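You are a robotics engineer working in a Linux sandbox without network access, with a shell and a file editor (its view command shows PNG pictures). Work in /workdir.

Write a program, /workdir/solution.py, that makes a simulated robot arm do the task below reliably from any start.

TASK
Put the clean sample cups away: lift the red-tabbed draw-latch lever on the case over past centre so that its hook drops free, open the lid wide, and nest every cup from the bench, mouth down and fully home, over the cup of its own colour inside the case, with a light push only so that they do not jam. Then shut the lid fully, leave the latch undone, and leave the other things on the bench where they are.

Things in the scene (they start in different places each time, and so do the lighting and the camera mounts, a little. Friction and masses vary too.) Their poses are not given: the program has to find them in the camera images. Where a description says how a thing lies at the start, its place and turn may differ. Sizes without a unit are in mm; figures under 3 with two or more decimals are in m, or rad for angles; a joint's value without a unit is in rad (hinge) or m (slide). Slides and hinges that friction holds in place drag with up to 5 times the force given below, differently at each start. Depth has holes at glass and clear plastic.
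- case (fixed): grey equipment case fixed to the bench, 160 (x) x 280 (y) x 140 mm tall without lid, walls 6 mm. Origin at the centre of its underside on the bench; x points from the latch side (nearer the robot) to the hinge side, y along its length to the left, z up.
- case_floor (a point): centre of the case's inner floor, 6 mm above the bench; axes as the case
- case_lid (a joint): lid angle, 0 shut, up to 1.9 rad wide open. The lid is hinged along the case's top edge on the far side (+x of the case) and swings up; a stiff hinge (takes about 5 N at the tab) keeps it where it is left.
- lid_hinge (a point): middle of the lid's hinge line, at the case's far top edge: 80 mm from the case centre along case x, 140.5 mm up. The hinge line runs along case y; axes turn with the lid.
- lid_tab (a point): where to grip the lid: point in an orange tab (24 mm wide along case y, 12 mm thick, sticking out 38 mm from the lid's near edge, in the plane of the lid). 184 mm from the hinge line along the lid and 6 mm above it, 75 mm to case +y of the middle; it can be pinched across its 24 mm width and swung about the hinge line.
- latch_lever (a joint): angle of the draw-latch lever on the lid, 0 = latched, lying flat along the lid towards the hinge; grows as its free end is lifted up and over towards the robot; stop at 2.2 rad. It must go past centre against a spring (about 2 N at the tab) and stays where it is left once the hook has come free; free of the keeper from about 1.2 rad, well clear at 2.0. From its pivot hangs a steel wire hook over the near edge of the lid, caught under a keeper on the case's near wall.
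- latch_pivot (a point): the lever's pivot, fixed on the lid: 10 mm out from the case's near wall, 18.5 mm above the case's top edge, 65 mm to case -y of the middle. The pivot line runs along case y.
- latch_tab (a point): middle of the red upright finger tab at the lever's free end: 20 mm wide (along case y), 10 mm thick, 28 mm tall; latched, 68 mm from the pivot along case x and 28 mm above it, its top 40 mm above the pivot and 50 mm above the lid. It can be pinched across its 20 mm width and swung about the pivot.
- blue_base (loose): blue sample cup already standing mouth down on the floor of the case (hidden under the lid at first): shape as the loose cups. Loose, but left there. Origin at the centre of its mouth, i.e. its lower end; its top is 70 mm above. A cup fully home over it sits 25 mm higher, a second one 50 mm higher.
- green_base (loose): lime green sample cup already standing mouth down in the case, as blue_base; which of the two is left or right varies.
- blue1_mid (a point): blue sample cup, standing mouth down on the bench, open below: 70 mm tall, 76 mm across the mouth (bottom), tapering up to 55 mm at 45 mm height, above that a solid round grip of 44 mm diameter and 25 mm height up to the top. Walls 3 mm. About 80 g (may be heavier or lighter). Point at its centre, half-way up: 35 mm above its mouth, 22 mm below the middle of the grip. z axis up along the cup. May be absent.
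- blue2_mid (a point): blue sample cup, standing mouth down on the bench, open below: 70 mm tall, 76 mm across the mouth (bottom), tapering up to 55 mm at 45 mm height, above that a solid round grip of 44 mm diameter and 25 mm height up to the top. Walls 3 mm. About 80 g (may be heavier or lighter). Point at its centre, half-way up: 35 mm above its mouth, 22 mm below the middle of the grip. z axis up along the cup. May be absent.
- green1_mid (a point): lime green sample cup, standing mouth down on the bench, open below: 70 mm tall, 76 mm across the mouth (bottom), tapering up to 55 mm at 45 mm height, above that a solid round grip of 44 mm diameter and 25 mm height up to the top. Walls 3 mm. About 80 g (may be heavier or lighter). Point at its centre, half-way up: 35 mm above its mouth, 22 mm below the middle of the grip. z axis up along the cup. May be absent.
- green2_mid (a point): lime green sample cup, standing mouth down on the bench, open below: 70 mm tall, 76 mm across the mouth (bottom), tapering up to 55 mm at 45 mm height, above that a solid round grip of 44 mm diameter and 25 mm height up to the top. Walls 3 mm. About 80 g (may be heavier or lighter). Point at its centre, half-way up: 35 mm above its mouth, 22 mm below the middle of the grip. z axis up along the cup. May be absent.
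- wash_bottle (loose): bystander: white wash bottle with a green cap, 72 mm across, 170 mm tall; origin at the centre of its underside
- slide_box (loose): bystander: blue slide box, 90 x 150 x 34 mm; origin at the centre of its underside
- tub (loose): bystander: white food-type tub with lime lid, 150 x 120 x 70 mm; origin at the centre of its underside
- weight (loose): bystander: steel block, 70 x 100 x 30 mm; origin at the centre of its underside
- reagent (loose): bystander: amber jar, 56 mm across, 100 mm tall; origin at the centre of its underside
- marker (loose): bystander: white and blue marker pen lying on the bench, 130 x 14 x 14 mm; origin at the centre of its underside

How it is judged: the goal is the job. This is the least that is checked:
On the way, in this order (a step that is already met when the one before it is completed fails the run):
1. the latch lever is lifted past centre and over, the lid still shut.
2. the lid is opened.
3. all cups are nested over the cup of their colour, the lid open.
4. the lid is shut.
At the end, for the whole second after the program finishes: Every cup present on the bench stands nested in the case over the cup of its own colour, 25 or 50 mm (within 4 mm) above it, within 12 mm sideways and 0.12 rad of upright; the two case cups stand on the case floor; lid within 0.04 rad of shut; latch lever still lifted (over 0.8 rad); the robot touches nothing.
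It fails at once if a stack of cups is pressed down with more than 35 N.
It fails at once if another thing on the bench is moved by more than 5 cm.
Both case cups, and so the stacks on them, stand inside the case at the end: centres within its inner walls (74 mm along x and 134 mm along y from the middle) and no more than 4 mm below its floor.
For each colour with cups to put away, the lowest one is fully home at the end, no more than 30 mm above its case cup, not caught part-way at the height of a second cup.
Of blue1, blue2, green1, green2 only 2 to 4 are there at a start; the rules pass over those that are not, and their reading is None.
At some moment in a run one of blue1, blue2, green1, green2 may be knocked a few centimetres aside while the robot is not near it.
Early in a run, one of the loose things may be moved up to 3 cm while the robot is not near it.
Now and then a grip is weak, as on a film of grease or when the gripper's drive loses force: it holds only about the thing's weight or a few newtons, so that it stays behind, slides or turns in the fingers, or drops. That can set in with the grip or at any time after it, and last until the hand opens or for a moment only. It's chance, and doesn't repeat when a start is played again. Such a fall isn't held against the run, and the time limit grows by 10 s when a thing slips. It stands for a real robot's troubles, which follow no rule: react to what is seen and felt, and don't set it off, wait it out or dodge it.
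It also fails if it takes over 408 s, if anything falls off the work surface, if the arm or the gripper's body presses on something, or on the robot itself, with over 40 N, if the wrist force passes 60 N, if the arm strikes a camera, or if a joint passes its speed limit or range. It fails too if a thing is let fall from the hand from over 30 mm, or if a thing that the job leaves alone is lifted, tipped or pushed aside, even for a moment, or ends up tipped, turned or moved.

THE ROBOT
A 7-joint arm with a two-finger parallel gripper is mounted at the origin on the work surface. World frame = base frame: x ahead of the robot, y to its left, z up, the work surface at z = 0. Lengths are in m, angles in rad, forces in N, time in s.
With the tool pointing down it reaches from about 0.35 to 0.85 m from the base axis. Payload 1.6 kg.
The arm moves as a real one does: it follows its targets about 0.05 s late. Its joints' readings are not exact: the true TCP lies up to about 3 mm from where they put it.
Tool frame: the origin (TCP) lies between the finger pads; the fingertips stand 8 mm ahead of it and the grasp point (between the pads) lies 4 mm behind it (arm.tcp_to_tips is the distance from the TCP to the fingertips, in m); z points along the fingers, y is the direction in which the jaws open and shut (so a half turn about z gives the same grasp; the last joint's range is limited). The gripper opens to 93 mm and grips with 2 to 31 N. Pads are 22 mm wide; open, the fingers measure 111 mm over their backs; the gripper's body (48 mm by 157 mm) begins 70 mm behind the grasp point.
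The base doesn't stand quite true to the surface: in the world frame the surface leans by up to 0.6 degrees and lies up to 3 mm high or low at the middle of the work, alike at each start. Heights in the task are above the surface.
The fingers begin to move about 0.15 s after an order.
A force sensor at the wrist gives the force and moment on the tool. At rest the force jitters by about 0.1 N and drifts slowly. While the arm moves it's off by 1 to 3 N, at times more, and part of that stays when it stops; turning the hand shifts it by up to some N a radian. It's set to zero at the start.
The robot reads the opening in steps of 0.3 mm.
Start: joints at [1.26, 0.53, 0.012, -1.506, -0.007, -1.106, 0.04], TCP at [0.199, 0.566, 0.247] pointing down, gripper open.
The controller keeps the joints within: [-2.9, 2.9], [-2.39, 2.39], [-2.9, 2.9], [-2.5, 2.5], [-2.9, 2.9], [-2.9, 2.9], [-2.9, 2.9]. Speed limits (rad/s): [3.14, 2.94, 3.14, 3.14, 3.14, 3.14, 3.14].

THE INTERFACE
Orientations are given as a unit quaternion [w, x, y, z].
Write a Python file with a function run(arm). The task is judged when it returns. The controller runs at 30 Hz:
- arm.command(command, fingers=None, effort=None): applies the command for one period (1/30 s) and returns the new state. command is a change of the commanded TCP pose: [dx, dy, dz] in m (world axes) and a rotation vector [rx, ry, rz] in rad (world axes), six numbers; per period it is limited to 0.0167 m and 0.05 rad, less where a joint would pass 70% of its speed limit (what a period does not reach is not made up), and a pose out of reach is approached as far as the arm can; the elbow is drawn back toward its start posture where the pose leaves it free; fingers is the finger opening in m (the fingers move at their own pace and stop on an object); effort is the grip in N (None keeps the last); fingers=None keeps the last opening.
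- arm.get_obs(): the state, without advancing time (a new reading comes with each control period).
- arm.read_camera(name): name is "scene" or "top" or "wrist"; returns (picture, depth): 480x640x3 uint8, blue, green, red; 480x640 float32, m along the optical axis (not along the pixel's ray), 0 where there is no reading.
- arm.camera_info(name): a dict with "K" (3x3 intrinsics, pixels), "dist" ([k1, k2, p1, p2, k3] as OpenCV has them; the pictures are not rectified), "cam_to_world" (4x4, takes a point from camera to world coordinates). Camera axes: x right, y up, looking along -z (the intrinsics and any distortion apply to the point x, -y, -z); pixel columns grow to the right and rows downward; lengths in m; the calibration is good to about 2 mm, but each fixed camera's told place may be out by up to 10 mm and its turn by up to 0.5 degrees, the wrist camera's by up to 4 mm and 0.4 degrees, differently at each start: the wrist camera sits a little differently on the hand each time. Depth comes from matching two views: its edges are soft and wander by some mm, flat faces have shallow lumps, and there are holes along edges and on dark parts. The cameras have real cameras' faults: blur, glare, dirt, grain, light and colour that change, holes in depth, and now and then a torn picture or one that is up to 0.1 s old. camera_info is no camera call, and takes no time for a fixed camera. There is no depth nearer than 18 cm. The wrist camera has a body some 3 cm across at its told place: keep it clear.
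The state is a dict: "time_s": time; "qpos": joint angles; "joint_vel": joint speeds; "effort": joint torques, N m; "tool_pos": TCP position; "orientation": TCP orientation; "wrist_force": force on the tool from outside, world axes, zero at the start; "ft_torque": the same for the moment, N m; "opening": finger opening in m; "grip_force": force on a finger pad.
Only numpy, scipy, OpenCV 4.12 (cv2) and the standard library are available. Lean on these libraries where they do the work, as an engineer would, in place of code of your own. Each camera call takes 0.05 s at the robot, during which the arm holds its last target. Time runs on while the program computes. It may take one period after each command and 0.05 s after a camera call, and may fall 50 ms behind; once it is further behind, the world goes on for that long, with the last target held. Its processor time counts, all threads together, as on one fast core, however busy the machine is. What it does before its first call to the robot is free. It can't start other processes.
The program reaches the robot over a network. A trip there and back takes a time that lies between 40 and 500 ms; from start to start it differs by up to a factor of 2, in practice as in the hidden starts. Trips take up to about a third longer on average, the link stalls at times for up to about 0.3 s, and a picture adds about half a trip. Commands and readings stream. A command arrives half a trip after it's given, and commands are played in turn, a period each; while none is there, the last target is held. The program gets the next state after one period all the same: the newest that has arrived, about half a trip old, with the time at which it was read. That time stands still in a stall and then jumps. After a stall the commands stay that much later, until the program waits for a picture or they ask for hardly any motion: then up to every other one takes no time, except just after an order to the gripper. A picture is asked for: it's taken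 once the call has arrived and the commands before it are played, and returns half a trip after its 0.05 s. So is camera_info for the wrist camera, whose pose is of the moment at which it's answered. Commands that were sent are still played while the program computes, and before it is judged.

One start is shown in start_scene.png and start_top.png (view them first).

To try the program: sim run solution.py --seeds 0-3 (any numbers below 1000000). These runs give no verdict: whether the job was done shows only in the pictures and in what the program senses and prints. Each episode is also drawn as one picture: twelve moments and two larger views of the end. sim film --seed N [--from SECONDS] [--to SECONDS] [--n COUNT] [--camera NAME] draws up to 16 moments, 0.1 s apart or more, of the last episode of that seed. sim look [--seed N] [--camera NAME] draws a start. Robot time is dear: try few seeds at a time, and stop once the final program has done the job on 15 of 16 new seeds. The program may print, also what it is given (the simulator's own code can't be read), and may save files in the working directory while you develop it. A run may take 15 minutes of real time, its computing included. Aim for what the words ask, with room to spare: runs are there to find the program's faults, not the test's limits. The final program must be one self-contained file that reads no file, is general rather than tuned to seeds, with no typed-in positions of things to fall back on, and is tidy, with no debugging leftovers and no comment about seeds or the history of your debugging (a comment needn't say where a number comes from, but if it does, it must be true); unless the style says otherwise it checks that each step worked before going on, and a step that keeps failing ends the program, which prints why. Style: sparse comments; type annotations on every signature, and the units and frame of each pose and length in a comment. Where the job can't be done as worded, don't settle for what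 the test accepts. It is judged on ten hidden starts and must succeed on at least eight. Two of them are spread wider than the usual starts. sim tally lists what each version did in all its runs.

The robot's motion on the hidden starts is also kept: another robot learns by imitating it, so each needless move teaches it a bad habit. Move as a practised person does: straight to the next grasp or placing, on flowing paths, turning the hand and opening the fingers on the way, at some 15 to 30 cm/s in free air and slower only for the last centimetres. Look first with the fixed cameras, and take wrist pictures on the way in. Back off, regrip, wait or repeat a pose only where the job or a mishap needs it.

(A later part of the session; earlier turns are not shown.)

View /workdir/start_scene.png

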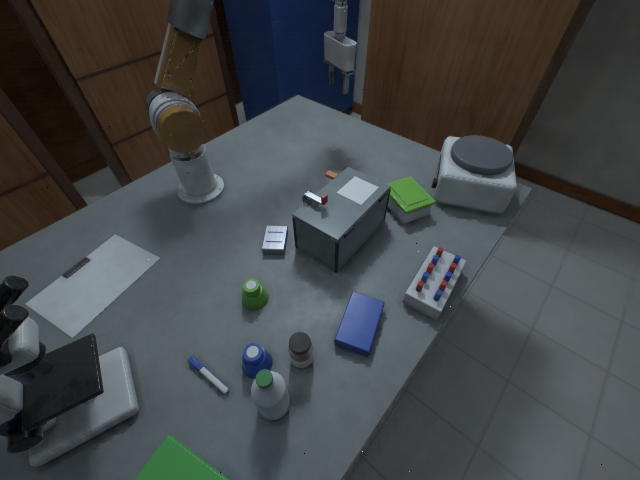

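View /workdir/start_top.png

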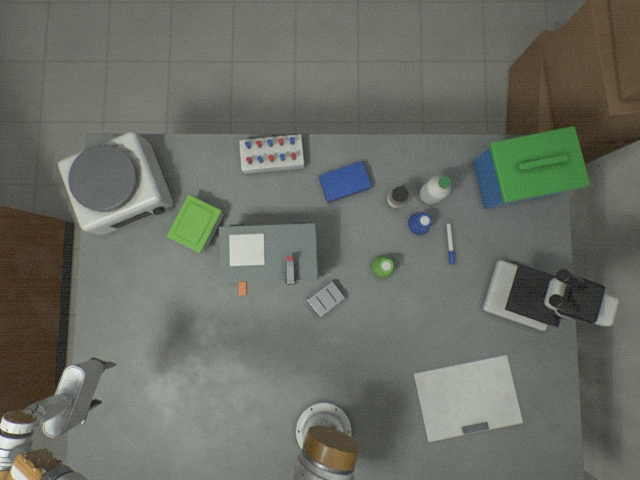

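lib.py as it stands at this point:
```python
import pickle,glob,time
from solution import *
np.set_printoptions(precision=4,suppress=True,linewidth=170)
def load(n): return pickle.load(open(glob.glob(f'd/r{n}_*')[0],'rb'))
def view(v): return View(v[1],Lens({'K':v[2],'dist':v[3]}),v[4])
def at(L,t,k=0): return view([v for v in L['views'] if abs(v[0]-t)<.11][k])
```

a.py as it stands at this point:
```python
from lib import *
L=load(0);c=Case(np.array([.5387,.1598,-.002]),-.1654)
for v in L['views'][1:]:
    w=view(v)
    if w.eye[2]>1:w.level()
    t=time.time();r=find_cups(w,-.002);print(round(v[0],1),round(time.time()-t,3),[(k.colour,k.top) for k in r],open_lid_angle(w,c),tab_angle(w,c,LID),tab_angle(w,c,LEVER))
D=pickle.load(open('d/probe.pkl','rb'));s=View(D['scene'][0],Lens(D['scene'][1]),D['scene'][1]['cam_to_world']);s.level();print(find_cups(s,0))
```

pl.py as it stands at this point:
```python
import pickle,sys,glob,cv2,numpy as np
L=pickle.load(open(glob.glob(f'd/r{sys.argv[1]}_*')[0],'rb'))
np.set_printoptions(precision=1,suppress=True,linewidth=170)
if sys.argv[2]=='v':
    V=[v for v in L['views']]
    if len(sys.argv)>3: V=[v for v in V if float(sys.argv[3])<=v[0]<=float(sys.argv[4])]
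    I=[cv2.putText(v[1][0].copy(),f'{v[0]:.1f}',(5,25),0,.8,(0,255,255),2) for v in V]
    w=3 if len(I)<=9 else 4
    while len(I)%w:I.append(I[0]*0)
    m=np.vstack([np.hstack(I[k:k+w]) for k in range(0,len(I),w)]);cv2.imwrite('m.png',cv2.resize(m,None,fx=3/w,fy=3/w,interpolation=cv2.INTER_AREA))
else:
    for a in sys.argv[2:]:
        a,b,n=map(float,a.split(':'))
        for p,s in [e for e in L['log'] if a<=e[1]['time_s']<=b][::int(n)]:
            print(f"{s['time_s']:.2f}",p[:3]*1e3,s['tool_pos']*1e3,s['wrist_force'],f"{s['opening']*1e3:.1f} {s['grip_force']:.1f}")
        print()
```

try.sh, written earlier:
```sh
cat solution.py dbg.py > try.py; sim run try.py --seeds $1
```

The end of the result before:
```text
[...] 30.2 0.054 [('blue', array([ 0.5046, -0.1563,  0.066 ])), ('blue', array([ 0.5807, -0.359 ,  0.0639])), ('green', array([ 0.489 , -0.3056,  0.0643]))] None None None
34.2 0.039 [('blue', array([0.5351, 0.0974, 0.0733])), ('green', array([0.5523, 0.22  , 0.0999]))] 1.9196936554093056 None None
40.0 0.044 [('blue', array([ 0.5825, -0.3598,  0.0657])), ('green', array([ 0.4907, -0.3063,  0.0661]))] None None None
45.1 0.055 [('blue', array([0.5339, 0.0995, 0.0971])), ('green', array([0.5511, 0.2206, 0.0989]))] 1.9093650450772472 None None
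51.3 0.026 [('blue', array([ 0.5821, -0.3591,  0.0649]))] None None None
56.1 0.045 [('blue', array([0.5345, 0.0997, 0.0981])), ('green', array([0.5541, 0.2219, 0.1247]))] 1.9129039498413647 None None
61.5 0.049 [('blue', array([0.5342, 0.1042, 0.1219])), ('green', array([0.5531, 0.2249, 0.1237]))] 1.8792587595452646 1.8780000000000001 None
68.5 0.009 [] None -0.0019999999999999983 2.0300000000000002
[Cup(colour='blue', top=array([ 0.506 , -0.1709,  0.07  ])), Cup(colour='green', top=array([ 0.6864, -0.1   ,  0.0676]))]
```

```bash
cd /workdir; cat > a.py <<'E'
from lib import *
D=pickle.load(open('d/probe.pkl','rb'));s=View(D['scene'][0],Lens(D['scene'][1]),D['scene'][1]['cam_to_world']);s.level()
for col in CUP_COLOURS:
  m=s.mask(col)
  for g in top_guesses(s,m,0):
    rim=disc_rim(s,g,np.eye(3)[:2])
    if rim is not None:
        t=rim_centre(rim);f=s.points_at(t+np.vstack([r*circle(12) for r in(.004,.008,.011)]));print(col,g,t,len(f),np.percentile(f[:,2],[15,50,85]),s.sample(m.astype('f'),t+.0195*circle(24)).mean())
    else: print(col,g)
cv2.imwrite('m.png',cv2.resize(np.hstack([s.picture[220:400,200:400],np.dstack([(s.mask('blue')|s.mask('green'))[220:400,200:400]*np.uint8(255)]*3)]),None,fx=4,fy=4))
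E
python3 a.py; time sh try.sh 0-3; tail -n 100 d/e[1-4]_*
```

View /workdir/m.png

```text
blue [ 0.5154 -0.1704  0.07  ] [ 0.506  -0.1708  0.07  ] 36 [0.0687 0.07   0.0726] 0.490254
blue [ 0.5848 -0.3564  0.0686] [ 0.5744 -0.3568  0.0686] 36 [0.0668 0.0679 0.069 ] 0.3685852
blue [0.8796 0.2474 0.0743] [0.8583 0.2339 0.0743] 34 [0.0475 0.0499 0.0516] 0.12751265
green [ 0.6879 -0.1033  0.0674] [ 0.6864 -0.1     0.0674] 34 [0.0663 0.0675 0.0691] 0.856757
green [ 0.493  -0.3084  0.0637] [ 0.4752 -0.305   0.0637] 35 [0.0688 0.0701 0.0715] 0.0
green [ 0.6886 -0.1067  0.0684] [ 0.6867 -0.1004  0.0684] 34 [0.0663 0.0675 0.0691] 0.8412675
seed 0: ran (8.73 s)
  peaks (forces smoothed over 0.04 s; joint_speed as a share of its limit): {'wrist_N': 0.73, 'joint_speed': 0.14}
  printed:
    Stopped: the tabs on the case are not to be seen.
    d/r1_4167.pkl
seed 1: ran (17.13 s)
  peaks (forces smoothed over 0.04 s; joint_speed as a share of its limit): {'wrist_N': 20.89, 'joint_speed': 0.21}
  printed:
    Stopped: the hand ran into something.
    d/r2_4162.pkl
seed 2: ran (58.69 s, 0.12 s of it while the program computed)
  peaks (forces smoothed over 0.04 s; joint_speed as a share of its limit): {'wrist_N': 19.68, 'joint_speed': 0.29}
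  printed:
    Stopped: the hand ran into something.
    d/r3_4072.pkl
seed 3: ran (57.93 s)
  peaks (forces smoothed over 0.04 s; joint_speed as a share of its limit): {'wrist_N': 19.57, 'joint_speed': 0.32}
  printed:
    Stopped: the hand ran into something.
    d/r4_4131.pkl
seed 0 drawn, picture: /workdir/pics/film_6_0.png
seed 1 drawn, picture: /workdir/pics/film_6_1.png
seed 2 drawn, picture: /workdir/pics/film_6_2.png
seed 3 drawn, picture: /workdir/pics/film_6_3.png
4 run
==> d/e1_4167.txt <==
0.0-0.0 mount_error  -> [ 0.     -0.0005  0.    ]
0.0-0.0 find_case  -> Case(origin=array([0.5742, 0.165 , 0.    ]), yaw=-0.17999999999999927)
4.3-4.3 refine_case  -> None
5.3-5.3 refine_case  -> None
6.3-6.3 refine_case  -> None
7.3-7.3 refine_case  -> None

==> d/e2_4162.txt <==
0.0-0.0 mount_error  -> [-0.0005 -0.0042  0.    ]
0.0-0.0 find_case  -> Case(origin=array([0.5949, 0.0607, 0.    ]), yaw=0.20000000000000107)
4.9-4.9 refine_case  -> Case(origin=array([0.6079, 0.0464, 0.002 ]), yaw=0.17735795201712057)
4.9-4.9 find_cups  -> (blue[ 0.4297 -0.2484  0.0726], green[ 0.5345 -0.1862  0.0724])
6.0-6.7 grip (0.0200, 18.0000) -> True
4.9-6.7 take_tab (latch lever, 0.0000) -> True
6.7-8.4 swing (latch lever, 0.0000, 2.0500) -> 2.0500
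10.2-10.2 tab_angle  -> 2.0180
11.4-12.1 grip (0.0240, 28.0000) -> True
10.2-12.1 take_tab (lid, 0.0000) -> True
12.1-14.5 swing (lid, 0.0000, 1.8700) -> 1.8700

==> d/e3_4072.txt <==
0.0-0.0 mount_error  -> [-0.002  -0.0005  0.    ]
0.0-0.0 find_case  -> Case(origin=array([0.6284, 0.1255, 0.    ]), yaw=-0.15999999999999925)
4.3-4.3 refine_case  -> Case(origin=array([ 0.621 ,  0.1233, -0.0004]), yaw=-0.1680056539761936)
4.3-4.3 find_cups  -> (blue[ 0.371  -0.2957  0.0702], blue[ 0.5342 -0.1599  0.0699], green[ 0.6327 -0.3046  0.0683])
5.3-5.9 grip (0.0200, 18.0000) -> True
4.3-5.9 take_tab (latch lever, 0.0000) -> True
5.9-7.6 swing (latch lever, 0.0000, 2.0500) -> 2.0500
9.3-9.3 tab_angle  -> 2.0100
10.4-11.1 grip (0.0240, 28.0000) -> True
9.3-11.1 take_tab (lid, 0.0000) -> True
11.1-13.5 swing (lid, 0.0000, 1.8700) -> 1.8700
15.7-15.7 open_lid_angle  -> 1.8603
15.7-15.7 find_cups  -> (blue[0.6053 0.0662 0.0733], blue[ 0.5301 -0.1582  0.0652], green[0.6334 0.1876 0.0755], green[ 0.6279 -0.3049  0.0632])
15.7-15.7 find_cups  -> (blue[ 0.371  -0.296   0.0695], blue[0.6073 0.0647 0.074 ], green[ 0.6325 -0.3044  0.069 ])
15.7-15.7 best_yaw  -> 0.5320
15.7-15.7 best_yaw  -> 0.3320
18.6-18.6 find_cups  -> (blue[ 0.5339 -0.1605  0.0689])
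18.6-18.6 best_yaw  -> 0.3320
19.6-20.3 grip (0.0440, 22.0000) -> True
15.7-20.3 pick (blue[ 0.5339 -0.1605  0.0689]) -> True
20.3-20.3 best_yaw  -> 0.5320
22.8-22.8 held_cup  -> ([-0.0045 -0.0003 -0.0036], -0.0448)
23.7-25.5 press (3.0813, 3) -> True
22.8-25.5 lower (([0.6126 0.0703 0.147  0.532  0.    ], [0.6126 0.0703 0.115  0.532  0.    ]), [0.6099 0.0687 0.097  0.532  0.    ]) -> True
20.3-25.5 nest (blue[ 0.5339 -0.1605  0.0689]) -> True
25.8-25.8 best_yaw  -> 0.5320
25.8-25.8 best_yaw  -> 0.5320
28.4-28.4 find_cups  -> (green[ 0.6329 -0.3056  0.068 ])
28.4-28.4 best_yaw  -> 0.5320
29.4-30.0 grip (0.0440, 22.0000) -> True
25.8-30.0 pick (green[ 0.6329 -0.3056  0.068 ]) -> True
30.0-30.0 best_yaw  -> 0.5320
33.7-33.7 held_cup  -> ([-0.0044 -0.0005 -0.0038], -0.0164)
34.7-36.6 press (2.9178, 3) -> True
33.7-36.6 lower (([0.6385 0.1901 0.1468 0.532  0.    ], [0.6385 0.1901 0.1148 0.532  0.    ]), [0.6375 0.1895 0.0968 0.532  0.    ]) -> True
30.0-36.6 nest (green[ 0.6329 -0.3056  0.068 ]) -> True
36.8-36.8 best_yaw  -> 0.5320
36.8-36.8 best_yaw  -> 0.5320
40.2-40.2 find_cups  -> (blue[ 0.3715 -0.2974  0.0686])
40.2-40.2 best_yaw  -> 0.5320
41.2-41.8 grip (0.0440, 22.0000) -> True
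36.8-41.8 pick (blue[ 0.3715 -0.2974  0.0686]) -> True
41.8-41.8 best_yaw  -> 0.5320
45.1-45.1 held_cup  -> ([-0.0041 -0.0003 -0.0047], -0.0406)
46.0-47.9 press (2.6304, 3) -> True
45.1-47.9 lower (([0.612  0.07   0.1709 0.532  0.    ], [0.612  0.07   0.1389 0.532  0.    ]), [0.6096 0.0686 0.1209 0.532  0.    ]) -> True
41.8-47.9 nest (blue[ 0.3715 -0.2974  0.0686]) -> True
49.9-49.9 open_lid_angle  -> 1.8608
49.9-49.9 find_cups  -> (blue[0.6082 0.0693 0.1252], green[0.6377 0.1901 0.1021])
48.1-49.9 inspect () -> True
49.9-49.9 find_cups  -> (blue[0.6055 0.0742 0.1277])
51.7-52.4 grip (0.0240, 28.0000) -> True
49.9-52.4 take_tab (lid, 1.8608) -> True
52.4-55.1 swing (lid, 1.8608, -0.0100) -> -0.0100
55.1-56.1 press (10.3119, 6) -> True

==> d/e4_4131.txt <==
0.0-0.0 mount_error  -> [ 0.0015 -0.001   0.    ]
0.0-0.0 find_case  -> Case(origin=array([ 0.6366, -0.0102,  0.    ]), yaw=0.06000000000000094)
5.1-5.1 refine_case  -> Case(origin=array([ 0.6385, -0.0019,  0.0017]), yaw=0.029822985002253194)
5.1-5.1 find_cups  -> (blue[ 0.5114 -0.1933  0.0723], green[ 0.3989 -0.1652  0.0729], green[ 0.6488 -0.2339  0.0725])
6.1-6.8 grip (0.0200, 18.0000) -> True
5.1-6.8 take_tab (latch lever, 0.0000) -> True
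6.8-8.5 swing (latch lever, 0.0000, 2.0500) -> 2.0500
10.4-10.4 tab_angle  -> 1.9900
11.5-12.2 grip (0.0240, 28.0000) -> True
10.4-12.2 take_tab (lid, 0.0000) -> True
12.2-14.6 swing (lid, 0.0000, 1.8700) -> 1.8700
16.9-16.9 open_lid_angle  -> 1.8439
16.9-16.9 find_cups  -> (blue[ 0.5081 -0.1914  0.0687], blue[ 0.643  -0.0672  0.0759], green[ 0.6448 -0.2336  0.0672], green[0.6271 0.0596 0.0785])
16.9-16.9 find_cups  -> (blue[ 0.5116 -0.1931  0.0743], blue[ 0.646  -0.0682  0.078 ], green[ 0.3989 -0.1654  0.0715], green[ 0.6484 -0.2335  0.0748])
16.9-16.9 best_yaw  -> 0.7298
16.9-16.9 best_yaw  -> 0.7298
19.8-19.8 find_cups  -> (blue[ 0.5107 -0.1949  0.071 ], green[ 0.6472 -0.2374  0.0703], green[ 0.398  -0.1654  0.0713])
19.8-19.8 best_yaw  -> 0.7298
20.8-21.5 grip (0.0440, 22.0000) -> True
16.9-21.5 pick (blue[ 0.5107 -0.1949  0.071 ]) -> True
21.5-21.5 best_yaw  -> 0.7298
24.0-24.0 held_cup  -> ([-0.001  -0.0004 -0.01  ], -0.0295)
25.0-25.4 press (2.6976, 3) -> True
24.0-25.4 lower (([ 0.6458 -0.0649  0.1427  0.7298  0.    ], [ 0.6458 -0.0649  0.1107  0.7298  0.    ]), [ 0.6443 -0.0663  0.0927  0.7298  0.    ]) -> True
21.5-25.4 nest (blue[ 0.5107 -0.1949  0.071 ]) -> True
25.6-25.6 best_yaw  -> 0.7298
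25.6-25.6 best_yaw  -> 0.7298
27.8-27.8 find_cups  -> (blue[ 0.6455 -0.0663  0.1045], green[ 0.6475 -0.2361  0.0715])
27.8-27.8 best_yaw  -> 0.7298
28.8-29.4 grip (0.0440, 22.0000) -> True
25.6-29.4 pick (green[ 0.6475 -0.2361  0.0715]) -> True
29.4-29.4 best_yaw  -> 0.7298
32.4-32.4 held_cup  -> ([-0.005  -0.0006 -0.002 ], -0.0164)
33.3-35.2 press (2.3566, 3) -> True
32.4-35.2 lower (([0.632  0.0633 0.1507 0.7298 0.    ], [0.632  0.0633 0.1187 0.7298 0.    ]), [0.6311 0.0625 0.1007 0.7298 0.    ]) -> True
29.4-35.2 nest (green[ 0.6475 -0.2361  0.0715]) -> True
35.5-35.5 best_yaw  -> 0.7298
35.5-35.5 best_yaw  -> 0.7298
38.0-38.0 find_cups  -> (green[ 0.3927 -0.1489  0.0716])
38.0-38.0 best_yaw  -> 0.7298
39.0-39.7 grip (0.0440, 22.0000) -> True
35.5-39.7 pick (green[ 0.3927 -0.1489  0.0716]) -> True
39.7-39.7 best_yaw  -> 0.7298
42.6-42.6 held_cup  -> ([-0.0047 -0.0006 -0.0038], -0.0133)
43.5-45.5 press (2.3565, 3) -> True
42.6-45.5 lower (([0.6316 0.0629 0.1739 0.7298 0.    ], [0.6316 0.0629 0.1419 0.7298 0.    ]), [0.6309 0.0623 0.1239 0.7298 0.    ]) -> True
39.7-45.5 nest (green[ 0.3927 -0.1489  0.0716]) -> True
47.6-47.6 open_lid_angle  -> 1.8451
47.6-47.6 find_cups  -> (blue[ 0.6435 -0.0637  0.1021], green[0.6306 0.0643 0.1291])
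45.7-47.6 inspect () -> True
47.6-47.6 find_cups  -> (blue[ 0.6434 -0.0657  0.1011], green[0.6296 0.0621 0.1267])
49.6-50.4 grip (0.0240, 28.0000) -> True
47.6-50.4 take_tab (lid, 1.8451) -> True
50.4-53.0 swing (lid, 1.8451, -0.0100) -> -0.0100
53.0-54.9 press (7.5640, 6) -> True

real	3m37.751s
user	0m0.059s
sys	0m0.021s
```

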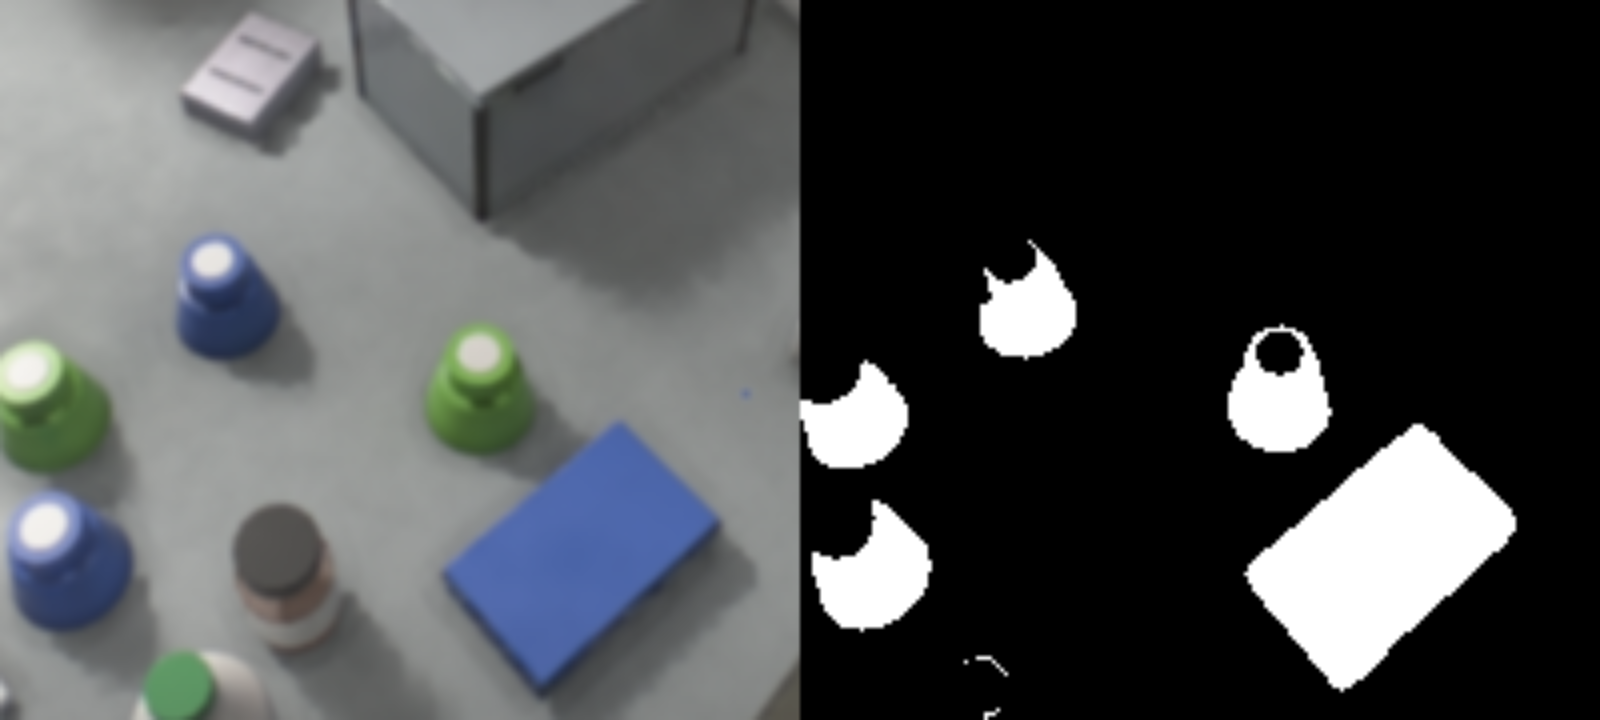

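```bash
cd /workdir; python3 pl.py 2 13.5:18:3; python3 pl.py 3 23:26.3:3 54.5:59:3; python3 pl.py 4 52.6:58:3; cat > a.py <<'E'
from lib import *
I=[]
for n,t in((1,4.3),(2,4.9),(3,4.3),(4,5.1)):
    L=load(n);v=at(L,t);I.append(np.vstack([v.picture,np.dstack([v.mask('red')*0,v.mask('orange')*255,v.mask('red')*255]).astype('uint8')]))
L=load(3);I.append(np.vstack([at(L,22.8).picture,at(L,33.7).picture]));L=load(4);I.append(np.vstack([at(L,24).picture,at(L,32.4).picture]))
cv2.imwrite('m.png',cv2.resize(np.vstack([np.hstack(I[:3]),np.hstack(I[3:])]),None,fx=.8,fy=.8))
E
python3 a.py
```

View /workdir/m.png

```text
13.53 [612.4 123.4 311.7] [550.7 111.6 276. ] [-11.   -4.9  -7. ] 23.8 28.0
13.62 [628.4 126.3 316.6] [563.3 113.8 286.6] [-13.4  -5.   -2.1] 23.8 28.0
13.72 [644.8 129.2 320.1] [577.2 116.2 296.3] [-15.6  -5.1   1. ] 23.8 28.0
13.82 [661.4 132.2 322. ] [592.4 118.9 305. ] [-15.6  -5.    3.7] 23.8 28.0
13.93 [678.1 135.2 322.3] [608.4 121.8 312.2] [-16.3  -4.4   7.6] 23.8 28.0
14.00 [694.8 138.2 321.1] [620.9 124.  316.7] [-15.8  -4.9   9.2] 23.8 28.0
14.12 [711.1 141.1 318.4] [642.2 127.8 322.1] [-14.4  -4.2  11.1] 23.8 28.0
14.22 [724.5 143.5 315. ] [659.6 130.9 324.7] [-13.9  -4.2  13.7] 23.8 28.0
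14.29 [731.1 144.7 313. ] [671.2 133.  325.4] [-12.7  -3.3  13.7] 23.8 28.0
14.43 [732.4 144.9 312.5] [694.3 137.1 324.8] [-10.4  -3.5  13.6] 23.8 28.0
14.53 [732.4 145.  312.5] [711.4 140.2 322.5] [-9.5 -2.5 15.2] 23.8 28.0
14.57 [732.4 145.  312.5] [719.4 141.6 320.8] [-8.1 -1.9 17. ] 23.8 28.0
14.72 [732.4 144.9 312.7] [734.1 144.3 316.7] [-4.2 -2.2 21.4] 23.8 28.0
14.81 [732.3 144.8 315.2] [735.2 144.5 316.3] [-3.4 -2.6 15.2] 23.8 28.0
14.93 [730.6 143.5 323.6] [735.2 144.5 316.4] [-0.  -2.3 10.3] 23.8 22.0
15.02 [727.  140.6 330.2] [733.6 144.9 315. ] [-5.6 -1.4  0.7] 32.1 0.0
15.10 [728.  141.2 328.1] [732.2 145.8 312.8] [-5.6 -1.2 -0.1] 54.0 0.0
15.22 [731.2 142.9 321.9] [731.2 145.6 313.7] [-5.4 -0.5 -1. ] 65.1 0.0
15.32 [733.8 144.4 316.8] [730.1 144.2 321.1] [-4.7 -0.5 -1. ] 66.0 0.0
15.43 [734.4 144.7 315.7] [727.6 141.  331.4] [-5.2 -1.6  1.5] 66.0 0.0

23.02 [609.9  68.9 149.7] [606.1  66.7 161.4] [-1.  -1.  -0.3] 43.6 22.0
23.07 [612.2  70.1 136. ] [606.1  67.  161.1] [-1.2 -1.1 -0.6] 43.6 22.0
23.22 [612.3  70.2 121.1] [608.2  68.  157.7] [-0.6 -0.9 -0.4] 43.9 6.0
23.31 [611.5  69.7 108.4] [610.9  69.3 151. ] [-0.8 -1.1  0.5] 43.9 6.0
23.40 [610.8  69.3 101.7] [613.9  70.9 137.9] [-0.5  0.  -0.1] 43.9 6.0
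23.52 [610.4  69.   98.5] [612.8  70.7 117.7] [-1.3 -0.8 -0.6] 43.9 6.0
23.60 [610.   68.8  96. ] [610.7  69.8 106.3] [-0.6 -1.3 -0.7] 43.9 6.0
23.71 [609.9  68.7  95.1] [609.7  69.1  99.3] [-1.2 -1.1 -1. ] 43.9 6.0
23.79 [609.9  68.7  95. ] [610.4  69.   98.4] [-1.4 -1.1  0.1] 43.9 6.0
23.91 [609.9  68.7  95. ] [610.8  69.   97.2] [-1.3 -1.3  0. ] 43.9 6.0
24.02 [609.9  68.7  95. ] [610.3  68.9  95.8] [-1.  -1.3 -0.6] 43.9 6.0
24.10 [609.9  68.7  94.9] [610.1  69.   95.5] [-0.9 -1.3 -0.5] 43.9 6.0
24.18 [609.9  68.7  93.9] [610.   69.   95.4] [-0.7 -0.9 -0.2] 43.9 6.0
24.31 [609.9  68.7  93. ] [609.8  69.   95.3] [-1.  -1.2 -0.6] 43.9 6.0
24.41 [609.9  68.7  93. ] [609.7  69.   95.1] [-1.  -1.2 -0.3] 43.9 6.0
24.52 [609.9  68.7  93. ] [609.9  68.9  94.3] [-1.2 -1.3 -0.2] 43.9 6.0
24.59 [609.9  68.7  93. ] [609.9  68.9  93.3] [-0.7 -1.4 -0.2] 43.9 6.0
24.72 [609.9  68.7  93. ] [609.7  68.8  92.8] [-0.9 -1.5 -0.2] 43.9 6.0
24.80 [609.9  68.7  93. ] [609.7  68.9  92.9] [-0.9 -1.3 -0.4] 43.9 6.0
24.91 [609.9  68.7  92.3] [609.8  68.9  93. ] [-1.1 -1.2 -0.4] 43.9 6.0
25.00 [609.9  68.7  91.2] [609.9  69.   93.1] [-1.  -1.  -0.4] 43.9 6.0
25.06 [609.9  68.7  91. ] [610.   69.   93.2] [-1.  -1.5 -0.5] 43.9 6.0
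25.22 [609.9  68.7  91. ] [610.2  69.   93. ] [-1.  -1.2 -0.3] 43.9 6.0
25.29 [609.9  68.7  91. ] [610.4  69.   92.2] [-1.1 -1.2 -1. ] 43.9 6.0
25.40 [609.9  68.7  91. ] [610.4  69.   91.8] [-1.9 -0.9  4.9] 43.9 6.0
25.51 [609.9  68.7  91. ] [610.4  69.   91.8] [-2.1 -1.   4.3] 43.9 6.0
25.61 [609.9  68.7  91. ] [610.3  69.   91.8] [-2.  -0.8  5.4] 43.9 6.0
25.68 [609.9  68.7  91. ] [610.4  69.   91.8] [-1.8 -1.   5.6] 43.9 6.0
25.79 [609.9  68.7  91.2] [610.4  69.   91.8] [-2.3 -0.9  5.9] 43.6 22.0
25.92 [609.9  68.7  93.8] [610.4  69.   91.8] [-1.8 -1.   5.8] 43.6 22.0
26.02 [609.9  68.7 103.1] [610.4  69.1  91.3] [-1.  -1.2  0.3] 58.8 0.0
26.11 [609.9  68.5 120.4] [610.2  69.   91.1] [-0.9 -1.3  0.1] 64.9 0.0
26.20 [610.1  65.1 144.2] [608.9  68.8  92.6] [-1.2 -1.2 -1. ] 65.7 0.0

54.53 [533.7 214.2 167.3] [551.5 209.3 219. ] [-3.3 -6.6  5.9] 23.8 28.0
54.64 [532.  214.5 155.9] [544.  210.6 201.9] [-2.3 -5.5  6.2] 23.8 28.0
54.73 [531.4 214.6 150.1] [538.9 211.5 186.7] [-3.5 -6.1  5.8] 23.8 28.0
54.84 [531.2 214.6 146.1] [534.7 212.3 169. ] [-3.7 -6.6  5.9] 23.8 28.0
54.93 [531.  214.6 142.4] [532.9 212.7 157.3] [-3.4 -6.4  4.9] 23.8 28.0
55.04 [530.9 214.7 140.4] [532.2 212.8 150.5] [-3.5 -6.2  4.6] 23.8 28.0
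55.13 [530.9 214.7 140.3] [532.  212.9 147.5] [-4.6 -6.8  5.5] 23.8 28.0
55.23 [530.9 214.7 140.3] [531.8 212.9 144.2] [-4.5 -6.7  5.2] 23.8 28.0
55.35 [530.9 214.7 140.3] [531.7 212.9 141.6] [-4.6 -6.   5.9] 23.8 28.0
55.44 [530.9 214.7 140.2] [531.7 213.  141.5] [-5.  -5.8  8.9] 23.8 28.0
55.53 [530.9 214.7 139.1] [531.7 213.  141.5] [-4.7 -5.9  8.3] 23.8 28.0
55.64 [530.9 214.7 138.3] [531.7 213.  141.5] [-4.9 -6.   8.4] 23.8 28.0
55.74 [530.9 214.7 138.3] [531.7 213.  141.5] [-5.7 -5.9  8.5] 23.8 28.0
55.84 [530.9 214.7 138.3] [531.7 213.  141.4] [-7.4 -5.7 14.5] 23.8 28.0
55.95 [530.9 214.7 138.3] [531.8 213.  141.3] [-8.8 -6.6 18.2] 23.8 28.0
56.04 [530.9 214.7 138.3] [531.8 213.  141.3] [-8.9 -6.7 17.7] 23.8 28.0
56.15 [530.9 214.7 138.3] [531.8 213.  141.3] [-8.9 -6.8 17.8] 23.8 28.0
56.23 [530.9 214.7 138.3] [531.8 213.  141.3] [-8.8 -6.4 17.7] 23.8 28.0
56.32 [530.9 214.7 138.3] [531.8 213.  141.3] [-8.9 -7.  17.8] 23.8 28.0
56.45 [530.9 214.7 138.8] [531.8 213.  141.3] [-8.4 -6.4 17.4] 23.8 22.0
56.55 [530.9 214.7 143.2] [531.8 213.  141.3] [-4.6 -5.6  5.5] 24.4 2.1
56.64 [530.9 214.7 155.2] [532.3 215.  140. ] [-2.1 -0.5  0.1] 41.6 0.0
56.74 [530.9 214.7 160.5] [531.3 215.3 139.2] [-2.6 -1.2 -0.1] 49.1 0.0
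56.83 [531.2 214.8 156. ] [529.7 214.8 140.6] [-1.9 -0.9 -0.9] 49.9 0.0
56.95 [531.7 215.  146.8] [529.3 214.7 154.7] [-2.2 -1.4 -0.6] 49.9 0.0
57.04 [532.  215.2 140.7] [532.7 216.2 164.3] [-1.8 -0.8  1.3] 49.9 0.0
57.14 [532.1 215.2 139.6] [533.1 216.5 159.9] [-2.4 -1.   0.4] 49.9 0.0

52.62 [532.8  70.  152.4] [542.8  68.1 202.3] [-3.  -6.6  4.8] 23.8 28.0
52.73 [532.6  70.  148.3] [537.4  67.9 185.7] [-3.9 -7.2  4.1] 23.8 28.0
52.80 [532.4  70.  144.6] [534.4  67.9 173.3] [-3.4 -6.5  3.1] 23.8 28.0
52.92 [532.3  70.  142.6] [531.9  67.9 158.1] [-2.9 -6.7  3.3] 23.8 28.0
52.99 [532.3  70.  142.4] [531.3  67.9 153. ] [-3.1 -6.9  2.2] 23.8 28.0
53.12 [532.3  70.  142.4] [531.   67.9 148.6] [-4.9 -7.1  2.7] 23.8 28.0
53.19 [532.3  70.  142.4] [530.8  67.9 146.1] [-4.8 -7.3  2.6] 23.8 28.0
53.32 [532.3  70.  142.4] [530.7  67.9 143. ] [-4.1 -6.5  2.5] 23.8 28.0
53.38 [532.3  70.  142.4] [530.6  67.9 142.7] [-4.2 -6.6  2.5] 23.8 28.0
53.50 [532.3  70.  141.6] [530.6  67.9 142.7] [-4.4 -6.7  2.2] 23.8 28.0
53.62 [532.3  70.  140.5] [530.6  67.9 142.7] [-4.4 -6.8  2.3] 23.8 28.0
53.72 [532.3  70.  140.4] [530.6  67.9 142.7] [-4.3 -6.8  2.3] 23.8 28.0
53.82 [532.3  70.  140.4] [530.6  67.9 142.7] [-4.5 -7.   2.3] 23.8 28.0
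53.89 [532.3  70.  140.4] [530.6  67.9 142.6] [-5.1 -7.1  2.5] 23.8 28.0
54.02 [532.3  70.  140.4] [530.6  67.9 141.3] [-5.  -7.3  2.3] 23.8 28.0
54.12 [532.3  70.  140.4] [530.6  67.9 141. ] [-4.7 -7.   2.6] 23.8 28.0
54.22 [532.3  70.  140. ] [530.6  67.9 141. ] [-4.8 -7.1  2.5] 23.8 28.0
54.31 [532.3  70.  138.8] [530.6  67.9 141. ] [-4.5 -7.2  2.7] 23.8 28.0
54.39 [532.3  70.  138.4] [530.6  67.9 141. ] [-4.5 -7.2  2.6] 23.8 28.0
54.52 [532.3  70.  138.4] [530.6  67.9 141. ] [-4.9 -7.3  2.7] 23.8 28.0
54.62 [532.3  70.  138.4] [530.6  67.9 140.7] [-6.1 -6.7  8.5] 23.8 28.0
54.69 [532.3  70.  138.4] [530.6  67.9 140.5] [-8.1 -6.4 16.6] 23.8 28.0
54.81 [532.3  70.  138.4] [530.6  67.9 140.5] [-8.9 -6.6 17.1] 23.8 28.0
54.88 [532.3  70.  138.4] [530.6  67.9 140.5] [-8.9 -6.4 16.9] 23.8 28.0
55.01 [532.3  70.  138.4] [530.6  67.9 140.5] [-8.8 -6.6 17. ] 23.8 28.0
55.12 [532.3  70.  138.4] [530.6  67.9 140.5] [-8.8 -6.4 16.8] 23.8 28.0
55.18 [532.3  70.  139.7] [530.6  67.9 140.5] [-8.6 -6.4 16.7] 23.8 28.0
55.28 [532.3  70.  146.4] [530.6  67.9 140.5] [-8.5 -6.5 16.4] 23.8 22.0
55.42 [532.3  70.  161.1] [532.6  69.5 139.8] [ 0.5 -1.5 -0.1] 38.2 0.0
55.52 [531.6  70.  183.5] [532.2  70.3 139. ] [ 0.2 -1.6 -0.4] 48.5 0.0
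55.62 [529.9  69.9 201.1] [531.4  70.6 140.6] [ 0.4 -1.5 -1.1] 49.9 0.0
55.71 [529.9  70.  198.5] [531.   70.9 147.6] [ 0.3 -2.3 -1.4] 49.9 0.0
55.82 [530.2  70.  189.2] [531.2  70.9 166.9] [ 0.6 -1.4 -1.4] 49.9 0.0
55.92 [530.7  70.2 172.4] [530.4  70.9 192.3] [ 1.4 -0.9  0.2] 49.9 0.0
56.02 [531.2  70.3 154.7] [532.9  71.4 207.6] [ 0.7 -2.2  1.8] 49.9 0.0
56.12 [531.5  70.4 143.6] [531.5  71.  199.3] [ 0.2 -2.1 -0.6] 49.9 0.0
56.23 [531.7  70.5 139.9] [530.3  70.6 186.5] [ 0.5 -1.7  0.5] 49.9 0.0
```

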